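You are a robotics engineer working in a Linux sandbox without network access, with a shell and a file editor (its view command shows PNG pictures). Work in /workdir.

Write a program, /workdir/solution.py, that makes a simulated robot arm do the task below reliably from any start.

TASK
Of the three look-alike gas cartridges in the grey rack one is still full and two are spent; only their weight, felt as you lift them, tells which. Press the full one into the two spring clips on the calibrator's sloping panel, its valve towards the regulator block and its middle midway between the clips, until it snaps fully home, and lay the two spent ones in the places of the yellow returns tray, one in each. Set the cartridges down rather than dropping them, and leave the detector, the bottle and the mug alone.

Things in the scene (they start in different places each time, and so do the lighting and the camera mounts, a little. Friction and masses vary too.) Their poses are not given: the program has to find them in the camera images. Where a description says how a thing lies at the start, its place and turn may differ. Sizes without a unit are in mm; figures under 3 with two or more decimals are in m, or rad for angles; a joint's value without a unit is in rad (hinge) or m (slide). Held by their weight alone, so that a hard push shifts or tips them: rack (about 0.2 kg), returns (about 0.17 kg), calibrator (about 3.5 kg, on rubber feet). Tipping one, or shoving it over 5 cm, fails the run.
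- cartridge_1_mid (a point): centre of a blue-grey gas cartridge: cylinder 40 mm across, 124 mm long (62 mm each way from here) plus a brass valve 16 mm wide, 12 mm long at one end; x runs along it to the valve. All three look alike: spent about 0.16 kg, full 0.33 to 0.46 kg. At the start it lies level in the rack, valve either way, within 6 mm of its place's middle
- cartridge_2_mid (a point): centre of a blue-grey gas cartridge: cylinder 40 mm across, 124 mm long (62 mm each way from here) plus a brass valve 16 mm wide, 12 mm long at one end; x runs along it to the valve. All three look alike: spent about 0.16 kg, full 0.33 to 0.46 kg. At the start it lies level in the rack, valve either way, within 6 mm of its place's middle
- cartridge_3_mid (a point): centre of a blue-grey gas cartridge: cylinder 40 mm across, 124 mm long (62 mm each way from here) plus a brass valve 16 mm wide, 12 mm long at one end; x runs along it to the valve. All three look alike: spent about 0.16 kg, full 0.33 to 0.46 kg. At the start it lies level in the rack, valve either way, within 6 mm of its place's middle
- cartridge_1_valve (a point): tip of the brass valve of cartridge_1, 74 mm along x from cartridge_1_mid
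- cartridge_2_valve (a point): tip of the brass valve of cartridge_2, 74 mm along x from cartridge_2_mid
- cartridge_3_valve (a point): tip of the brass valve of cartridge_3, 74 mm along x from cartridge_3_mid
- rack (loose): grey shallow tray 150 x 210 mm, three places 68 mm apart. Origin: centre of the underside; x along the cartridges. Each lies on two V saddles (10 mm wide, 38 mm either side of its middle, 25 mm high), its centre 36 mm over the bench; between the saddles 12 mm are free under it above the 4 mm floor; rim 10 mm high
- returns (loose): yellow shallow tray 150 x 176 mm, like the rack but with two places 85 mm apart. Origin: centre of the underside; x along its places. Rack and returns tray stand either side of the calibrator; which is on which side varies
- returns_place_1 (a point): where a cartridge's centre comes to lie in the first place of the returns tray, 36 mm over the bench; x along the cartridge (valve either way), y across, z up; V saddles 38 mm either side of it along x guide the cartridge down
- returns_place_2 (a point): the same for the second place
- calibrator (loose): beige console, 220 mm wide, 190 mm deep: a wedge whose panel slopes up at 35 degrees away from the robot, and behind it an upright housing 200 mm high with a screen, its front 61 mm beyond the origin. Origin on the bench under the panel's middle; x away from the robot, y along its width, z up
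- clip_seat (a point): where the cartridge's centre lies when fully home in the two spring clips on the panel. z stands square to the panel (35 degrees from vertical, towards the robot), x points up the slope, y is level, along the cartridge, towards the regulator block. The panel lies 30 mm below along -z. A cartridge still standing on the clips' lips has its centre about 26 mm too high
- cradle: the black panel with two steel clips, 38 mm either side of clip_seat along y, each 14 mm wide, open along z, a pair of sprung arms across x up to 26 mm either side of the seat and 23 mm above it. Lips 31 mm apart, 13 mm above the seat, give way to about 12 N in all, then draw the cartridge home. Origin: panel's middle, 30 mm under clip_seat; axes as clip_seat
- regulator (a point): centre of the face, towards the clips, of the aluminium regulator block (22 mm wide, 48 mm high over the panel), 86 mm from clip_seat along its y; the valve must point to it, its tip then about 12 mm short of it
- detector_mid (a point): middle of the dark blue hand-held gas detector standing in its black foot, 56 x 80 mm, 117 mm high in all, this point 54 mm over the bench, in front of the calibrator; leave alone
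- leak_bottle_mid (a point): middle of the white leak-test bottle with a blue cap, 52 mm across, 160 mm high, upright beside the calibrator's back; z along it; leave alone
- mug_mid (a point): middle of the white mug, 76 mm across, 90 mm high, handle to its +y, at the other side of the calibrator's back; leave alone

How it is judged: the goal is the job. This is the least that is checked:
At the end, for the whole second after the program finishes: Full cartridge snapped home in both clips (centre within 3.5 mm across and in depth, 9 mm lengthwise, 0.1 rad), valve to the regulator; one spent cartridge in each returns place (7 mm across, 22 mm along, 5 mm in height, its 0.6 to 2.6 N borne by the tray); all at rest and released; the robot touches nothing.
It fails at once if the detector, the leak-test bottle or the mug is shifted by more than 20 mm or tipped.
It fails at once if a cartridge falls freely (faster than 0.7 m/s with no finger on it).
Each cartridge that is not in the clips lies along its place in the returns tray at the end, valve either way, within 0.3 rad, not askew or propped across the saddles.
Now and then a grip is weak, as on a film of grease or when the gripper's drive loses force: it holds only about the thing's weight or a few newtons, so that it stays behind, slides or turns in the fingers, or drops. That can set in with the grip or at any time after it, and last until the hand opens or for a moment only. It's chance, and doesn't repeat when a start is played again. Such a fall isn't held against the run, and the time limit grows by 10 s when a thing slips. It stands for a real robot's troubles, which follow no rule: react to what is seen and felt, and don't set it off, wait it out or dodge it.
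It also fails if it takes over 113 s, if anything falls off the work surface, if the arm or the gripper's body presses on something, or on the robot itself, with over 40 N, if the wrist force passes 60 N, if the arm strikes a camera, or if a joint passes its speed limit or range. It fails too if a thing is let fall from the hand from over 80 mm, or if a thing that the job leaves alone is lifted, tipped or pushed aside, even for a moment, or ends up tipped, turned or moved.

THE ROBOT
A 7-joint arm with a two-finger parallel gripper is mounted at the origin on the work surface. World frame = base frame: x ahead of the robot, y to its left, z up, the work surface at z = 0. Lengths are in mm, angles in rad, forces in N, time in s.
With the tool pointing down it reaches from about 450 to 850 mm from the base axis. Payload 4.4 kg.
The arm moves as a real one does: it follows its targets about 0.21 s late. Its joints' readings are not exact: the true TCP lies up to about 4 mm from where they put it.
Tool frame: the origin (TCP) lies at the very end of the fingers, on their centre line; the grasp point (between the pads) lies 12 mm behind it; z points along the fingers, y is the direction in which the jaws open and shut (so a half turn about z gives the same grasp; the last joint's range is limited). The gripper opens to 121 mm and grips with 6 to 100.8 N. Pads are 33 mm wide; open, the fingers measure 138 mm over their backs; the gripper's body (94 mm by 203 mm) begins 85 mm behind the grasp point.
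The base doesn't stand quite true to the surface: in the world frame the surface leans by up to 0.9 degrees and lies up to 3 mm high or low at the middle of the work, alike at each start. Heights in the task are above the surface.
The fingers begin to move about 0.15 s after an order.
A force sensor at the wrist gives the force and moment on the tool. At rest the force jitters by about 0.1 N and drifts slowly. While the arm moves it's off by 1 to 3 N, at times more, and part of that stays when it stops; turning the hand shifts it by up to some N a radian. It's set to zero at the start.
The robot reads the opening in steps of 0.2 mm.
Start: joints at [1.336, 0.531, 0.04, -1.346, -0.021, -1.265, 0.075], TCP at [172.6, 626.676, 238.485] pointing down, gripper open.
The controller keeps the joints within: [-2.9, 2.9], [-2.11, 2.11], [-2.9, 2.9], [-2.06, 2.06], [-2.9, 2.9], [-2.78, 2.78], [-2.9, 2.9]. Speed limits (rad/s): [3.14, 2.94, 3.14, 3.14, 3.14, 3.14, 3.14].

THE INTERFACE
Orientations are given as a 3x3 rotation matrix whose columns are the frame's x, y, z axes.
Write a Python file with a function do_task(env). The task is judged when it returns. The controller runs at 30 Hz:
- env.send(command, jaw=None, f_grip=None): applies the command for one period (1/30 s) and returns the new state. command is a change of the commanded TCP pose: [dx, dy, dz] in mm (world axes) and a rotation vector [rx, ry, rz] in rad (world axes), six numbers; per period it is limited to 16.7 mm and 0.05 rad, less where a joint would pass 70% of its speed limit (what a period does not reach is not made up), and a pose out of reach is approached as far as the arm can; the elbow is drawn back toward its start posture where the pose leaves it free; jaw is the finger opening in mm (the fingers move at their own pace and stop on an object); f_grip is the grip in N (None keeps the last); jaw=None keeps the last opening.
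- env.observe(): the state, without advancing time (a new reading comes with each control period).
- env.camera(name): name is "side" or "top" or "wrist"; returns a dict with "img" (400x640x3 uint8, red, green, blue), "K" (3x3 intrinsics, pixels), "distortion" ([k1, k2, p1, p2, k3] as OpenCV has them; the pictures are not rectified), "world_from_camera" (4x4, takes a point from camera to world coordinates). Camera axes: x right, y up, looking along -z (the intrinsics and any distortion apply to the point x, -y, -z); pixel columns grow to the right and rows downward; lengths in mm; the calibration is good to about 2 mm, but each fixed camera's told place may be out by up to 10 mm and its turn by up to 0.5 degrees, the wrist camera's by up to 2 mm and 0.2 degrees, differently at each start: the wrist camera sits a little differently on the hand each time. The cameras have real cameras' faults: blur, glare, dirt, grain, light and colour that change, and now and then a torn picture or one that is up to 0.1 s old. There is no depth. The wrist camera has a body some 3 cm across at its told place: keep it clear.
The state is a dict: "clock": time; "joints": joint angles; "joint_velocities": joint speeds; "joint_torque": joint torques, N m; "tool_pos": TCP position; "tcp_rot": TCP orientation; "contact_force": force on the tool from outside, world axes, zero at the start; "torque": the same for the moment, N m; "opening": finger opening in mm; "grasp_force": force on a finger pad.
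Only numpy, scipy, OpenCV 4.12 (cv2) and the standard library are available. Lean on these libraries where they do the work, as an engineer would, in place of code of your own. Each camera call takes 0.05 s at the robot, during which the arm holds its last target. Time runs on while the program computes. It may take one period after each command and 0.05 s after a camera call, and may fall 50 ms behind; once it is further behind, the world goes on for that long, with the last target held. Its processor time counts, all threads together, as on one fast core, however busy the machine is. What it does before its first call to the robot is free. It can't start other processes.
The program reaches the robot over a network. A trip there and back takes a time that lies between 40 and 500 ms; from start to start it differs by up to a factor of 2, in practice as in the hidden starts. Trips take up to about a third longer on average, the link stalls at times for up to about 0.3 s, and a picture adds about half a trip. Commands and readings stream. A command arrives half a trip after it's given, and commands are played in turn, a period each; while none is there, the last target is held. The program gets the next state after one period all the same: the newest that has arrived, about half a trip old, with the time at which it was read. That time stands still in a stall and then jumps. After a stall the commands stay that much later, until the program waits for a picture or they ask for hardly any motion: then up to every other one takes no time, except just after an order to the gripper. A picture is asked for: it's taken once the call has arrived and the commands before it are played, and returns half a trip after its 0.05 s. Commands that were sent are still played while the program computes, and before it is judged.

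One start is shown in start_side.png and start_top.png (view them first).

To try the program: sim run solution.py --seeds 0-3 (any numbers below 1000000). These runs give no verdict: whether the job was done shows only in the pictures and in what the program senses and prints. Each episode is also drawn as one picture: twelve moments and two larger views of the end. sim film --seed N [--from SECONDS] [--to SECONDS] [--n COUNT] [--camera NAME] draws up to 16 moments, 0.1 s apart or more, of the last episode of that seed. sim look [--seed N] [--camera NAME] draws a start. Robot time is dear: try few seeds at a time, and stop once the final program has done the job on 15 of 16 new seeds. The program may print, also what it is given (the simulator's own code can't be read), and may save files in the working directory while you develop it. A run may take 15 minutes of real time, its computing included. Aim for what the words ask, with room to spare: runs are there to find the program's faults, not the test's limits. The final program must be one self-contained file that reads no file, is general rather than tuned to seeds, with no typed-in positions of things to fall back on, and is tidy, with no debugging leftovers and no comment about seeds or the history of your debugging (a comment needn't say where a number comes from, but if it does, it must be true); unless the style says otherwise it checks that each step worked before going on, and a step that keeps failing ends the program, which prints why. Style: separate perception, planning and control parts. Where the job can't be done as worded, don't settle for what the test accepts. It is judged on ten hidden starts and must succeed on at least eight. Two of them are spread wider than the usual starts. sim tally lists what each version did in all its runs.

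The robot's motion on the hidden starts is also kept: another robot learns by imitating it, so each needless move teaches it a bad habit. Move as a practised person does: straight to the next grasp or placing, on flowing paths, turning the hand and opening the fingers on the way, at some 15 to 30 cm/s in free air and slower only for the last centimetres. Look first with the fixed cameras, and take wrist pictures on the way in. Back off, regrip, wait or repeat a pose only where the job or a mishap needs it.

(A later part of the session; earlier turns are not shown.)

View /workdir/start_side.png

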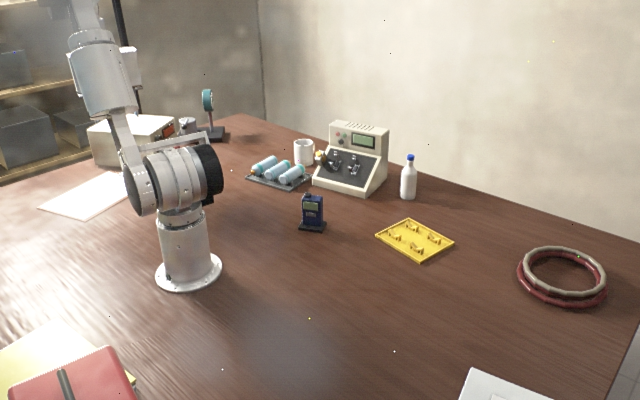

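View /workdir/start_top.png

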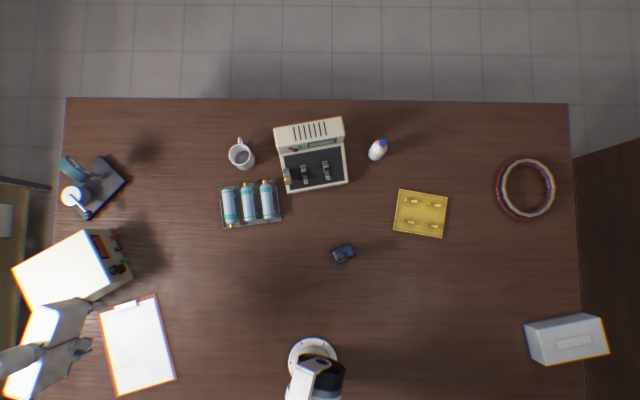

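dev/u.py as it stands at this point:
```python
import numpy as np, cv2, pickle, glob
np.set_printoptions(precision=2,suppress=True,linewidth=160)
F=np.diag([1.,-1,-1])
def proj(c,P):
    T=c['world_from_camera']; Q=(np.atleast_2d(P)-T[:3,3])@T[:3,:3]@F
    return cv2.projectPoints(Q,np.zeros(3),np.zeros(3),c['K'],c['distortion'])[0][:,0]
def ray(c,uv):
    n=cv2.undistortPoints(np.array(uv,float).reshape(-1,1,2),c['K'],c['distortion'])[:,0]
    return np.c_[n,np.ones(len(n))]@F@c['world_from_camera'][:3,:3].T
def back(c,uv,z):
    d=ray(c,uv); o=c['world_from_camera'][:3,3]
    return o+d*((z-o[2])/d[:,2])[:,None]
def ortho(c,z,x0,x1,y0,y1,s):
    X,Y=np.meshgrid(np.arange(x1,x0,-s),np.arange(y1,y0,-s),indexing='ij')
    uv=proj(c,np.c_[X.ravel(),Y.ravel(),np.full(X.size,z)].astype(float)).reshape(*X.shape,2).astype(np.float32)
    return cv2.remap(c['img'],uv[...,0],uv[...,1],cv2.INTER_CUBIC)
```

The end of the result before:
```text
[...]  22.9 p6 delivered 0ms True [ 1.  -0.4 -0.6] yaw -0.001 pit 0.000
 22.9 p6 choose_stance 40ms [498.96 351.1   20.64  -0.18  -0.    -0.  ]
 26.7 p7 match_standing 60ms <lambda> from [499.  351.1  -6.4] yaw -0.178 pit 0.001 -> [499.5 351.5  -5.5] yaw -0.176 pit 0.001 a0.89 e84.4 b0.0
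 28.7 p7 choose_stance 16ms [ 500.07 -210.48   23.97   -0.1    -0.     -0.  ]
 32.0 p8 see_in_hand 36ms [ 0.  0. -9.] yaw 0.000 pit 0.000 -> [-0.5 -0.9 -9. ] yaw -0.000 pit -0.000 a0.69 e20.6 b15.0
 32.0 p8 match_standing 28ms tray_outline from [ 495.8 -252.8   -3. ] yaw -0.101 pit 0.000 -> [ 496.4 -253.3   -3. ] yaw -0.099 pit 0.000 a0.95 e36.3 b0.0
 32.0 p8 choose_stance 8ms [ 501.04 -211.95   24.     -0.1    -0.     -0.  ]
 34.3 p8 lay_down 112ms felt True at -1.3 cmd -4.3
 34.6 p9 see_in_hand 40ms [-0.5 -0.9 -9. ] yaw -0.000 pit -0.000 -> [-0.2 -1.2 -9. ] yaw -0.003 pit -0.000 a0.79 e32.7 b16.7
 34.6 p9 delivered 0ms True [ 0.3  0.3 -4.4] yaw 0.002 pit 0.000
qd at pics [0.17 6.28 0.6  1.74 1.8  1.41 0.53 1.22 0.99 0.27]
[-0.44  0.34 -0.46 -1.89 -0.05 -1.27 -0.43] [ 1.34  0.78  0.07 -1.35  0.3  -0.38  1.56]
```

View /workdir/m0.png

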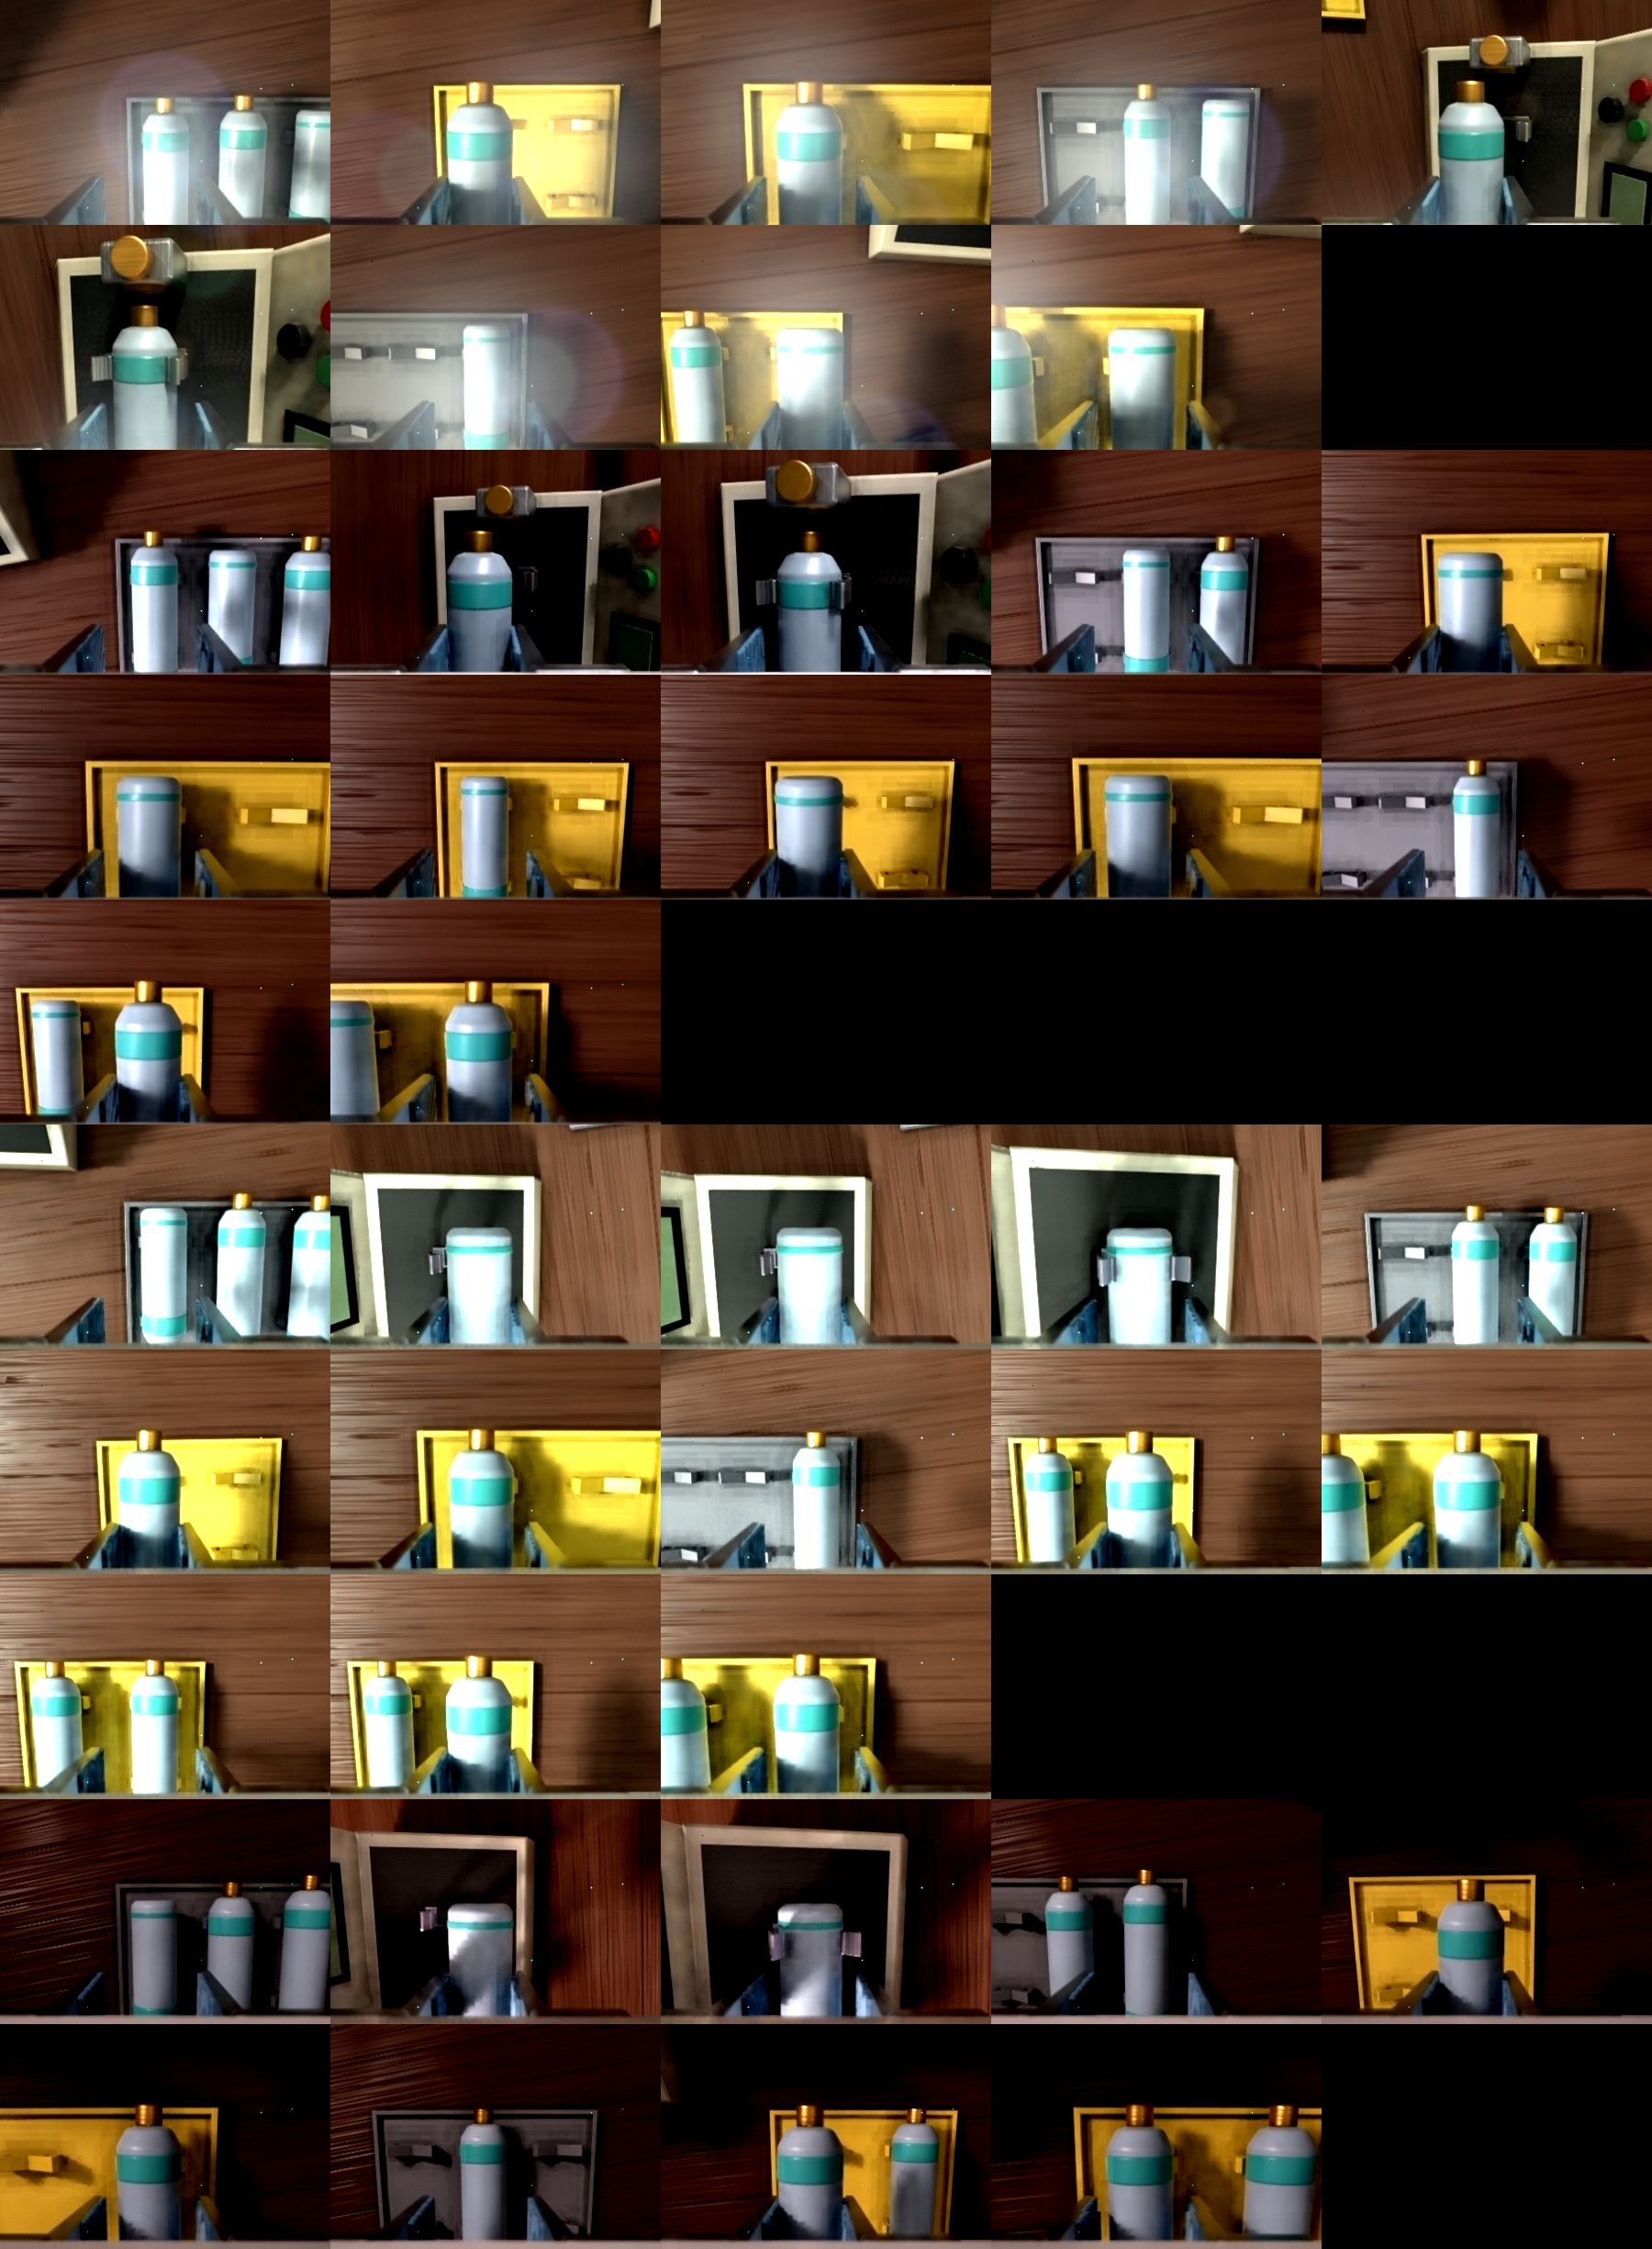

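```bash
cd /workdir/dev; cat > t4.py <<'E'
from u import *
import sys
def L(n): return pickle.load(open(f'/workdir/data/{n}.pkl','rb'))
def tr(n,t0,t1,k=2):
    l,p,N=L(n); print('--',n)
    for s in l[::k]:
        if t0<s['clock']<t1: print('%.2f'%s['clock'],s['tool_pos'].round(1),s['contact_force'].round(1),'%.1f %.1f'%(s['opening'],s['grasp_force']),s['jaw'] or '',s['f'] or '')
if __name__=='__main__':
  for n in ['r1324273556','r1855808638','r1856462517','r1855698612','r1855526876']:
    l,p,N=L(n); o=[]
    for c in p:
        if c['name']=='wrist':
            H=np.eye(4); H[:3,:3]=c['st']['tcp_rot']; H[:3,3]=c['st']['tool_pos']; E=np.linalg.inv(H)@c['world_from_camera']; o.append(E[:3,3])
    o=np.array(o); print(np.median(o,0),np.linalg.norm(o-np.median(o,0),axis=1))
    print([(round(s['clock'],1),round(s['opening'],1),round(s['grasp_force'],1)) for a,s in zip(l,l[1:]) if abs(a['grasp_force']-s['grasp_force'])>4])
  tr('r1856462517',20.5,28.2,4); tr('r1855698612',23.5,25.3);tr('r1855698612',36.9,38); tr('r1855808638',26.6,29.2)
E
python3 t4.py
```

```text
[  64.58    8.54 -210.47] [1.07 0.57 0.43 0.16 0.74 0.07 0.02 0.04 1.13 0.45 0.46 0.33 0.35 0.4  0.76 0.55 0.22 0.05 0.05 1.01 0.26 0.33 0.06 0.09 0.03 0.02]
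[(7.5, 39.1, 40.0), (20.1, 61.9, 0.0), (32.9, 38.9, 40.0), (38.1, 39.3, 7.9), (39.4, 38.9, 40.0), (40.0, 62.1, 0.0), (44.6, 36.4, 37.1), (47.2, 36.8, 6.9), (47.9, 35.6, 41.3), (48.5, 61.9, 0.0)]
[  64.52    8.42 -210.71] [1.3  0.55 0.17 0.27 0.24 0.59 0.91 1.16 0.35]
[(7.4, 39.1, 39.5), (14.2, 39.5, 7.7), (15.3, 39.1, 40.2), (15.8, 61.9, 0.0), (21.7, 39.1, 39.4), (29.6, 61.9, 0.0), (34.8, 39.1, 40.0), (39.8, 39.5, 8.0), (41.2, 39.1, 40.0), (41.6, 61.9, 0.0)]
[  64.55    8.46 -210.61] [1.2  0.51 0.16 0.57 0.88 0.13 0.41 0.6  0.11 0.58 0.45 0.38]
[(7.1, 39.1, 39.3), (15.7, 62.1, 0.0), (20.9, 39.1, 40.0), (21.5, 39.3, 20.5), (21.6, 39.3, 15.2), (21.6, 39.1, 40.0), (25.8, 39.5, 8.0), (27.8, 39.1, 40.2), (28.4, 61.9, 0.0), (32.8, 39.1, 39.8), (35.5, 39.5, 7.9), (36.4, 39.1, 40.0), (36.9, 61.9, 0.0), (42.9, 39.1, 40.0), (47.9, 39.5, 7.7), (49.1, 39.1, 40.0), (49.6, 61.9, 0.0)]
[  64.58    8.49 -210.56] [0.64 0.13 0.14 0.24 0.5  0.32 0.56 0.4  0.19 0.19 0.43 0.4  0.01]
[(6.8, 39.1, 39.2), (14.4, 40.4, 0.3), (19.6, 39.1, 39.3), (19.8, 39.3, 16.8), (19.8, 39.7, 4.6), (20.3, 38.1, 44.1), (24.5, 38.5, 12.5), (24.5, 38.9, 7.9), (24.9, 39.1, 40.5), (25.1, 41.0, 0.0), (31.2, 39.1, 40.0), (36.1, 39.5, 8.0), (37.8, 39.1, 40.0), (38.3, 61.9, 0.0), (42.6, 39.1, 40.0), (45.1, 39.5, 8.0), (46.1, 39.1, 40.3), (46.2, 39.3, 13.8), (46.5, 61.9, 0.0)]
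[  64.41    8.49 -210.74] [0.56 0.22 0.26 0.11 0.15 0.37 0.33 0.14 0.27]
[(5.3, 39.1, 40.0), (12.3, 39.7, 3.0), (17.5, 39.1, 40.0), (22.1, 39.5, 8.0), (22.8, 39.1, 40.0), (22.9, 39.3, 13.6), (23.2, 61.9, 0.0), (28.7, 39.1, 39.4), (33.3, 39.5, 8.0), (34.6, 39.1, 40.0), (35.0, 61.9, 0.0)]
-- r1856462517
20.58 [ 478.2 -296.5   26.2] [ 0.2 -0.5 -0.2] 62.1 0.0  
20.72 [ 478.3 -296.4   25.7] [-0.2 -0.5 -0.1] 56.5 0.0  
20.85 [ 478.4 -296.7   25.9] [ 0.2 -0.7 -2. ] 39.1 40.0  
20.96 [ 478.4 -296.5   25.8] [-0.  -0.8 -0.8] 39.1 40.0  
21.11 [ 478.4 -296.5   25.8] [-0.  -0.9 -1. ] 39.1 40.0  
21.23 [ 478.4 -296.5   25.8] [ 0.1 -0.7 -1.3] 39.1 40.0  
21.38 [ 478.6 -296.4   27.5] [ 0.3 -0.6 -2.4] 39.1 40.0  
21.50 [ 477.3 -295.7   33.6] [-0.1  0.3 -2.6] 39.1 40.0  
21.63 [ 477.6 -295.8   49.6] [-0.3 -1.1 -2.2] 39.1 40.0  
21.78 [ 478.3 -289.3   72.6] [ 0.5 -1.4 -1.9] 39.1 40.0  
21.88 [ 478.4 -278.5   85.5] [ 1.2 -1.9 -0.9] 39.1 40.0  
22.04 [ 475.6 -243.8  103.2] [ 0.1 -0.7 -2.7] 39.1 40.0  
22.18 [ 473.2 -209.7  115.1] [-0.  -1.  -1.6] 39.1 40.0  
22.31 [ 470.4 -174.4  126.3] [-1.3 -0.3 -1.7] 39.1 40.0  
22.44 [ 467.5 -138.8  137.3] [ 0.1 -1.  -1.3] 39.1 40.0  
22.58 [ 464.1 -101.5  149. ] [ 0.1 -1.  -1. ] 39.1 40.0  
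22.70 [461.4 -70.9 158. ] [-0.1 -0.9 -0.5] 39.1 40.0  
22.84 [458.4 -32.6 166.3] [ 0.4 -0.6 -1.5] 39.1 40.0  
22.98 [455.4   4.  170.1] [ 0.1 -0.2 -1.4] 39.1 40.0  
23.11 [451.7  40.7 169.7] [-0.8 -0.1 -1.8] 39.1 40.0  
23.25 [448.6  79.8 166.4] [ 0.5  0.1 -1.4] 39.1 40.0  
23.36 [445.8 109.4 161.9] [ 0.9 -1.1 -1.3] 39.1 40.0  
23.51 [441.6 150.2 154.3] [-0.3 -0.8 -1.9] 39.1 40.0  
23.63 [438.9 184.3 148. ] [ 0.6 -0.6 -1.3] 39.1 40.0  
23.77 [435.8 223.  140.8] [ 0.8 -0.7 -1.6] 39.1 40.0  
23.91 [432.8 259.5 133.9] [ 0.7  0.7 -1.1] 39.1 40.0  
24.05 [430.  298.2 126.6] [ 1.2  0.8 -1.5] 39.1 40.0  
24.17 [427.5 327.2 121. ] [ 0.4  0.2 -2.1] 39.1 40.0  
24.30 [425.1 350.5 116. ] [-0.1  1.2 -2.1] 39.1 40.0  
24.87 [424.7 365.1 112.4] [ 0.1 -0.3 -1.9] 39.1 40.0  
24.99 [424.6 365.3 112.2] [-0.  -0.2 -2. ] 39.1 40.0  
25.12 [424.5 365.4 112.1] [ 0.1 -0.3 -2.1] 39.1 40.0  
25.27 [424.5 366.6 111.2] [ 0.6 -0.3 -1.2] 39.1 40.0  
25.38 [425.3 367.4 106.4] [ 0.8 -0.2 -0.7] 39.1 40.0  
25.52 [426.5 367.7  92. ] [ 0.4 -0.6 -1.3] 39.1 40.0  
25.67 [426.9 368.5  76.6] [ 0.4 -0.9 -1.9] 39.1 40.0  8.0
25.78 [427.2 368.9  65.7] [-0.1 -0.2 -1.3] 39.1 40.0  8.0
25.92 [427.9 368.8  54.7] [ 0.3 -0.4 -1.8] 39.5 8.0  8.0
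26.04 [428.2 368.3  46.3] [ 0.2 -0.5 -2.5] 39.5 8.0  8.0
26.16 [428.3 368.2  41.3] [ 0.4 -0.3 -2. ] 39.5 8.0  8.0
26.30 [428.3 368.4  38.6] [ 0.2 -0.2 -2. ] 39.5 8.0  8.0
26.45 [428.4 368.5  37.3] [ 0.3 -0.2 -1.8] 39.5 8.0  8.0
26.59 [428.3 368.5  36.2] [ 0.2 -0.4 -1.7] 39.5 8.0  8.0
26.73 [428.2 368.5  35.1] [ 0.1 -0.6 -1.8] 39.5 8.0  8.0
26.87 [428.2 368.5  34. ] [ 0.1 -0.4 -1.8] 39.5 8.0  8.0
26.97 [428.1 368.5  33.3] [ 0.  -0.3 -1.8] 39.5 8.0  8.0
27.11 [428.1 368.5  32.3] [ 0.2 -0.5 -1.9] 39.5 8.0  8.0
27.27 [428.1 368.5  31.1] [-0.1 -0.3 -1.7] 39.5 8.0  8.0
27.40 [428.1 368.5  30.2] [ 0.2 -0.2 -1.9] 39.5 8.0  8.0
27.52 [428.1 368.5  29.3] [-0.  -0.4 -2.2] 39.5 8.0  8.0
27.62 [428.1 368.5  28.6] [ 0.3 -0.2 -1.6] 39.5 8.0 62.0 40.0
27.79 [428.3 368.6  27.9] [-0.2 -0.3  3.5] 39.5 8.0  
27.93 [428.4 368.6  27.8] [-0.5 -0.4  7.8] 39.1 40.0  
-- r1855698612
23.57 [458.  412.1 112.2] [ 0.1  0.7 -1.7] 38.1 44.1  
23.64 [457.9 412.2 112.1] [ 0.1  0.9 -1.7] 38.1 44.1  
23.70 [457.9 412.3 112.1] [ 0.   1.  -1.5] 38.1 44.1  
23.74 [457.8 412.3 112. ] [-0.1  0.8 -1.4] 38.1 44.1  
23.84 [457.7 412.5 110.9] [-0.   0.5 -0.8] 38.1 44.1  
23.90 [458.1 413.6 108.9] [ 0.8  0.8 -0.7] 38.1 44.1  
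23.97 [458.  414.9 104.5] [ 0.4  0.6 -1.3] 38.1 44.1  
24.03 [457.  415.9  98.3] [ 0.6  1.4 -0.8] 38.1 44.1  
24.10 [456.1 417.2  91.4] [ 0.8  1.1 -1.1] 38.1 44.1  
24.18 [455.1 418.7  83. ] [ 0.7  1.7 -1.6] 38.1 44.1  
24.24 [454.3 419.9  75.6] [ 0.2  1.4 -2.2] 38.1 44.1  
24.30 [453.9 420.6  69.6] [-0.1  1.  -1.7] 38.1 44.1  
24.37 [453.6 421.2  63.4] [ 0.   1.1 -1.7] 38.1 44.1  8.0
24.43 [453.6 421.4  58.5] [ 0.4  1.  -2.1] 38.1 44.1  8.0
24.51 [453.7 421.6  51.8] [-0.1  1.3 -1.8] 38.9 7.9  8.0
24.57 [453.8 421.7  47.2] [ 0.   1.8 -1.7] 38.9 7.9  8.0
24.63 [453.8 421.7  42. ] [-0.3  1.1 -2. ] 38.9 7.9  8.0
24.70 [453.7 421.7  37.3] [ 0.3  1.6 -2. ] 38.9 7.9  8.0
24.75 [453.8 421.   34.7] [-0.7 -3.1 11.1] 39.1 8.4 62.0 40.0
24.84 [454.6 420.4  31.9] [-2.3 -3.3 16.5] 39.5 8.1  
24.90 [454.8 420.4  30.9] [-4.9 -4.6 29.3] 39.1 40.5  
24.98 [454.8 420.4  30.8] [-6.3 -4.8 35.2] 39.1 40.2  
25.03 [454.8 420.4  30.8] [-7.1 -5.1 38.3] 39.1 40.2  
-- r1855698612
36.96 [455.2 333.9  27.1] [ 0.1  1.  -1.6] 39.5 8.0  8.0
37.02 [455.1 333.9  26.7] [ 0.1  0.9 -1.8] 39.5 8.0  8.0
37.09 [455.1 333.9  26.1] [ 0.2  0.8 -1.9] 39.5 8.0  8.0
37.16 [455.1 333.9  25.6] [-0.1  0.9 -1.9] 39.5 8.0  8.0
37.23 [455.1 333.9  25. ] [-0.2  1.  -1.9] 39.5 8.0  8.0
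37.27 [455.1 333.9  24.8] [-0.2  1.  -1.7] 39.5 8.0  8.0
37.27 [455.1 333.9  24.8] [-0.2  1.  -1.7] 39.5 8.0  8.0
37.27 [455.1 333.9  24.8] [-0.2  1.  -1.7] 39.5 8.0  8.0
37.49 [455.1 334.   23.3] [-0.   2.3  3.2] 39.5 8.0  8.0
37.56 [455.2 334.3  23.2] [0.1 2.6 3.3] 39.5 8.0  
37.62 [455.2 334.4  23.1] [0.2 2.8 4.6] 39.5 8.0  
37.69 [455.2 334.5  23. ] [-0.1  3.4  6.6] 39.5 8.0  
37.77 [455.3 334.7  22.8] [-0.1  4.   8.6] 39.5 8.0  
37.83 [455.4 335.   22.6] [-0.9  4.6 10.6] 39.1 40.0  
-- r1855808638
26.63 [584.2  -7.9 130.4] [ 0.9  0.1 -4.3] 39.1 40.0  
26.71 [585.8  -8.4 127.2] [-0.1  0.  -4.6] 39.1 40.0  
26.77 [587.2  -8.7 125.9] [-0.4 -0.3 -3.4] 39.1 40.0  
26.82 [589.   -9.  124.6] [-0.2 -0.2 -3.1] 39.1 40.0  
26.91 [591.3  -9.3 122.3] [-0.1 -0.1 -4. ] 39.1 40.0  
26.98 [592.6  -9.5 120.5] [-0.5 -0.3 -4.2] 39.1 40.0  
27.01 [593.1  -9.6 119.6] [-0.4  0.3 -4.2] 39.1 40.0  
27.10 [594.6  -9.7 117.5] [-0.1  0.3 -4. ] 39.1 40.0  
27.14 [595.2  -9.6 116.7] [-0.2  0.1 -4.2] 39.1 40.0  
27.23 [596.6  -9.5 114.8] [ 0.  -0.3 -4.1] 39.1 40.0  
27.30 [597.6  -9.4 113.5] [-0.1  0.  -3.8] 39.1 40.0  
27.38 [598.6  -9.4 112. ] [-0.6  0.3 -3.9] 39.1 40.0  
27.43 [599.3  -9.5 111. ] [-0.6  0.1 -3.8] 39.1 40.0  
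27.49 [600.2  -9.9 109.7] [ 0.2 -0.1 -4. ] 39.1 40.0  
27.57 [601.2 -10.4 108. ] [-1.8  0.1 -2.6] 39.1 40.0  
27.63 [601.6 -10.7 106.7] [-3.9  0.5  0.7] 39.1 40.0  
27.69 [602.4 -10.9 105.8] [-4.7  0.8  2.3] 39.1 40.0  
27.76 [603.3 -11.1 104.5] [-5.3  1.1  2.9] 39.1 40.0  
27.84 [604.4 -11.3 102.9] [-5.9  0.7  2.6] 39.1 40.0  
27.88 [605.  -11.4 102.1] [-5.5  0.7  2.8] 39.1 40.0  
27.94 [605.8 -11.6 100.9] [-5.   1.1  2. ] 39.1 40.0  
28.03 [607.1 -11.8  99.1] [-4.1  0.4  0.9] 39.1 40.0  
28.07 [607.6 -11.8  98.4] [-4.   0.3  0.5] 39.1 40.0  
28.18 [608.9 -12.   96.5] [-2.9  0.3 -1.5] 39.1 40.0  
28.23 [609.4 -12.1  95.8] [-2.2  0.1 -1.7] 39.1 40.0  
28.29 [609.9 -12.1  95.1] [-2.4  0.3 -2.6] 39.1 40.0  
28.34 [610.2 -12.2  94.7] [-2.   0.6 -2.9] 39.1 40.0  
28.36 [610.3 -12.3  94.6] [-2.1  0.8 -3.1] 39.1 40.0  
28.50 [610.6 -12.6  94.3] [-1.8  1.9 -3.7] 39.1 40.0  
28.56 [610.7 -12.6  94.3] [-2.   1.9 -3.8] 39.1 40.0  
28.63 [610.7 -12.6  94.2] [-2.   1.6 -3.9] 39.1 40.0  
28.71 [610.8 -12.7  94.1] [-1.9  0.9 -3.8] 39.1 40.0  
28.77 [611.1 -12.9  93.6] [-2.2  0.7 -4.2] 39.1 40.0  
28.82 [611.5 -12.9  93.1] [-1.7  0.1 -4.6] 39.1 40.0 62.0 40.0
28.91 [612.5 -12.8  91.6] [-1.3 -0.3 -5.9] 39.1 40.0  
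28.97 [613.3 -12.6  90.6] [-0.6 -0.3 -6.6] 39.1 40.0  
29.01 [613.8 -12.5  89.8] [-0.1 -0.2 -6.9] 39.1 40.0  
29.11 [614.7 -12.5  88.4] [ 0.2 -0.3 -7.3] 39.1 40.0
```

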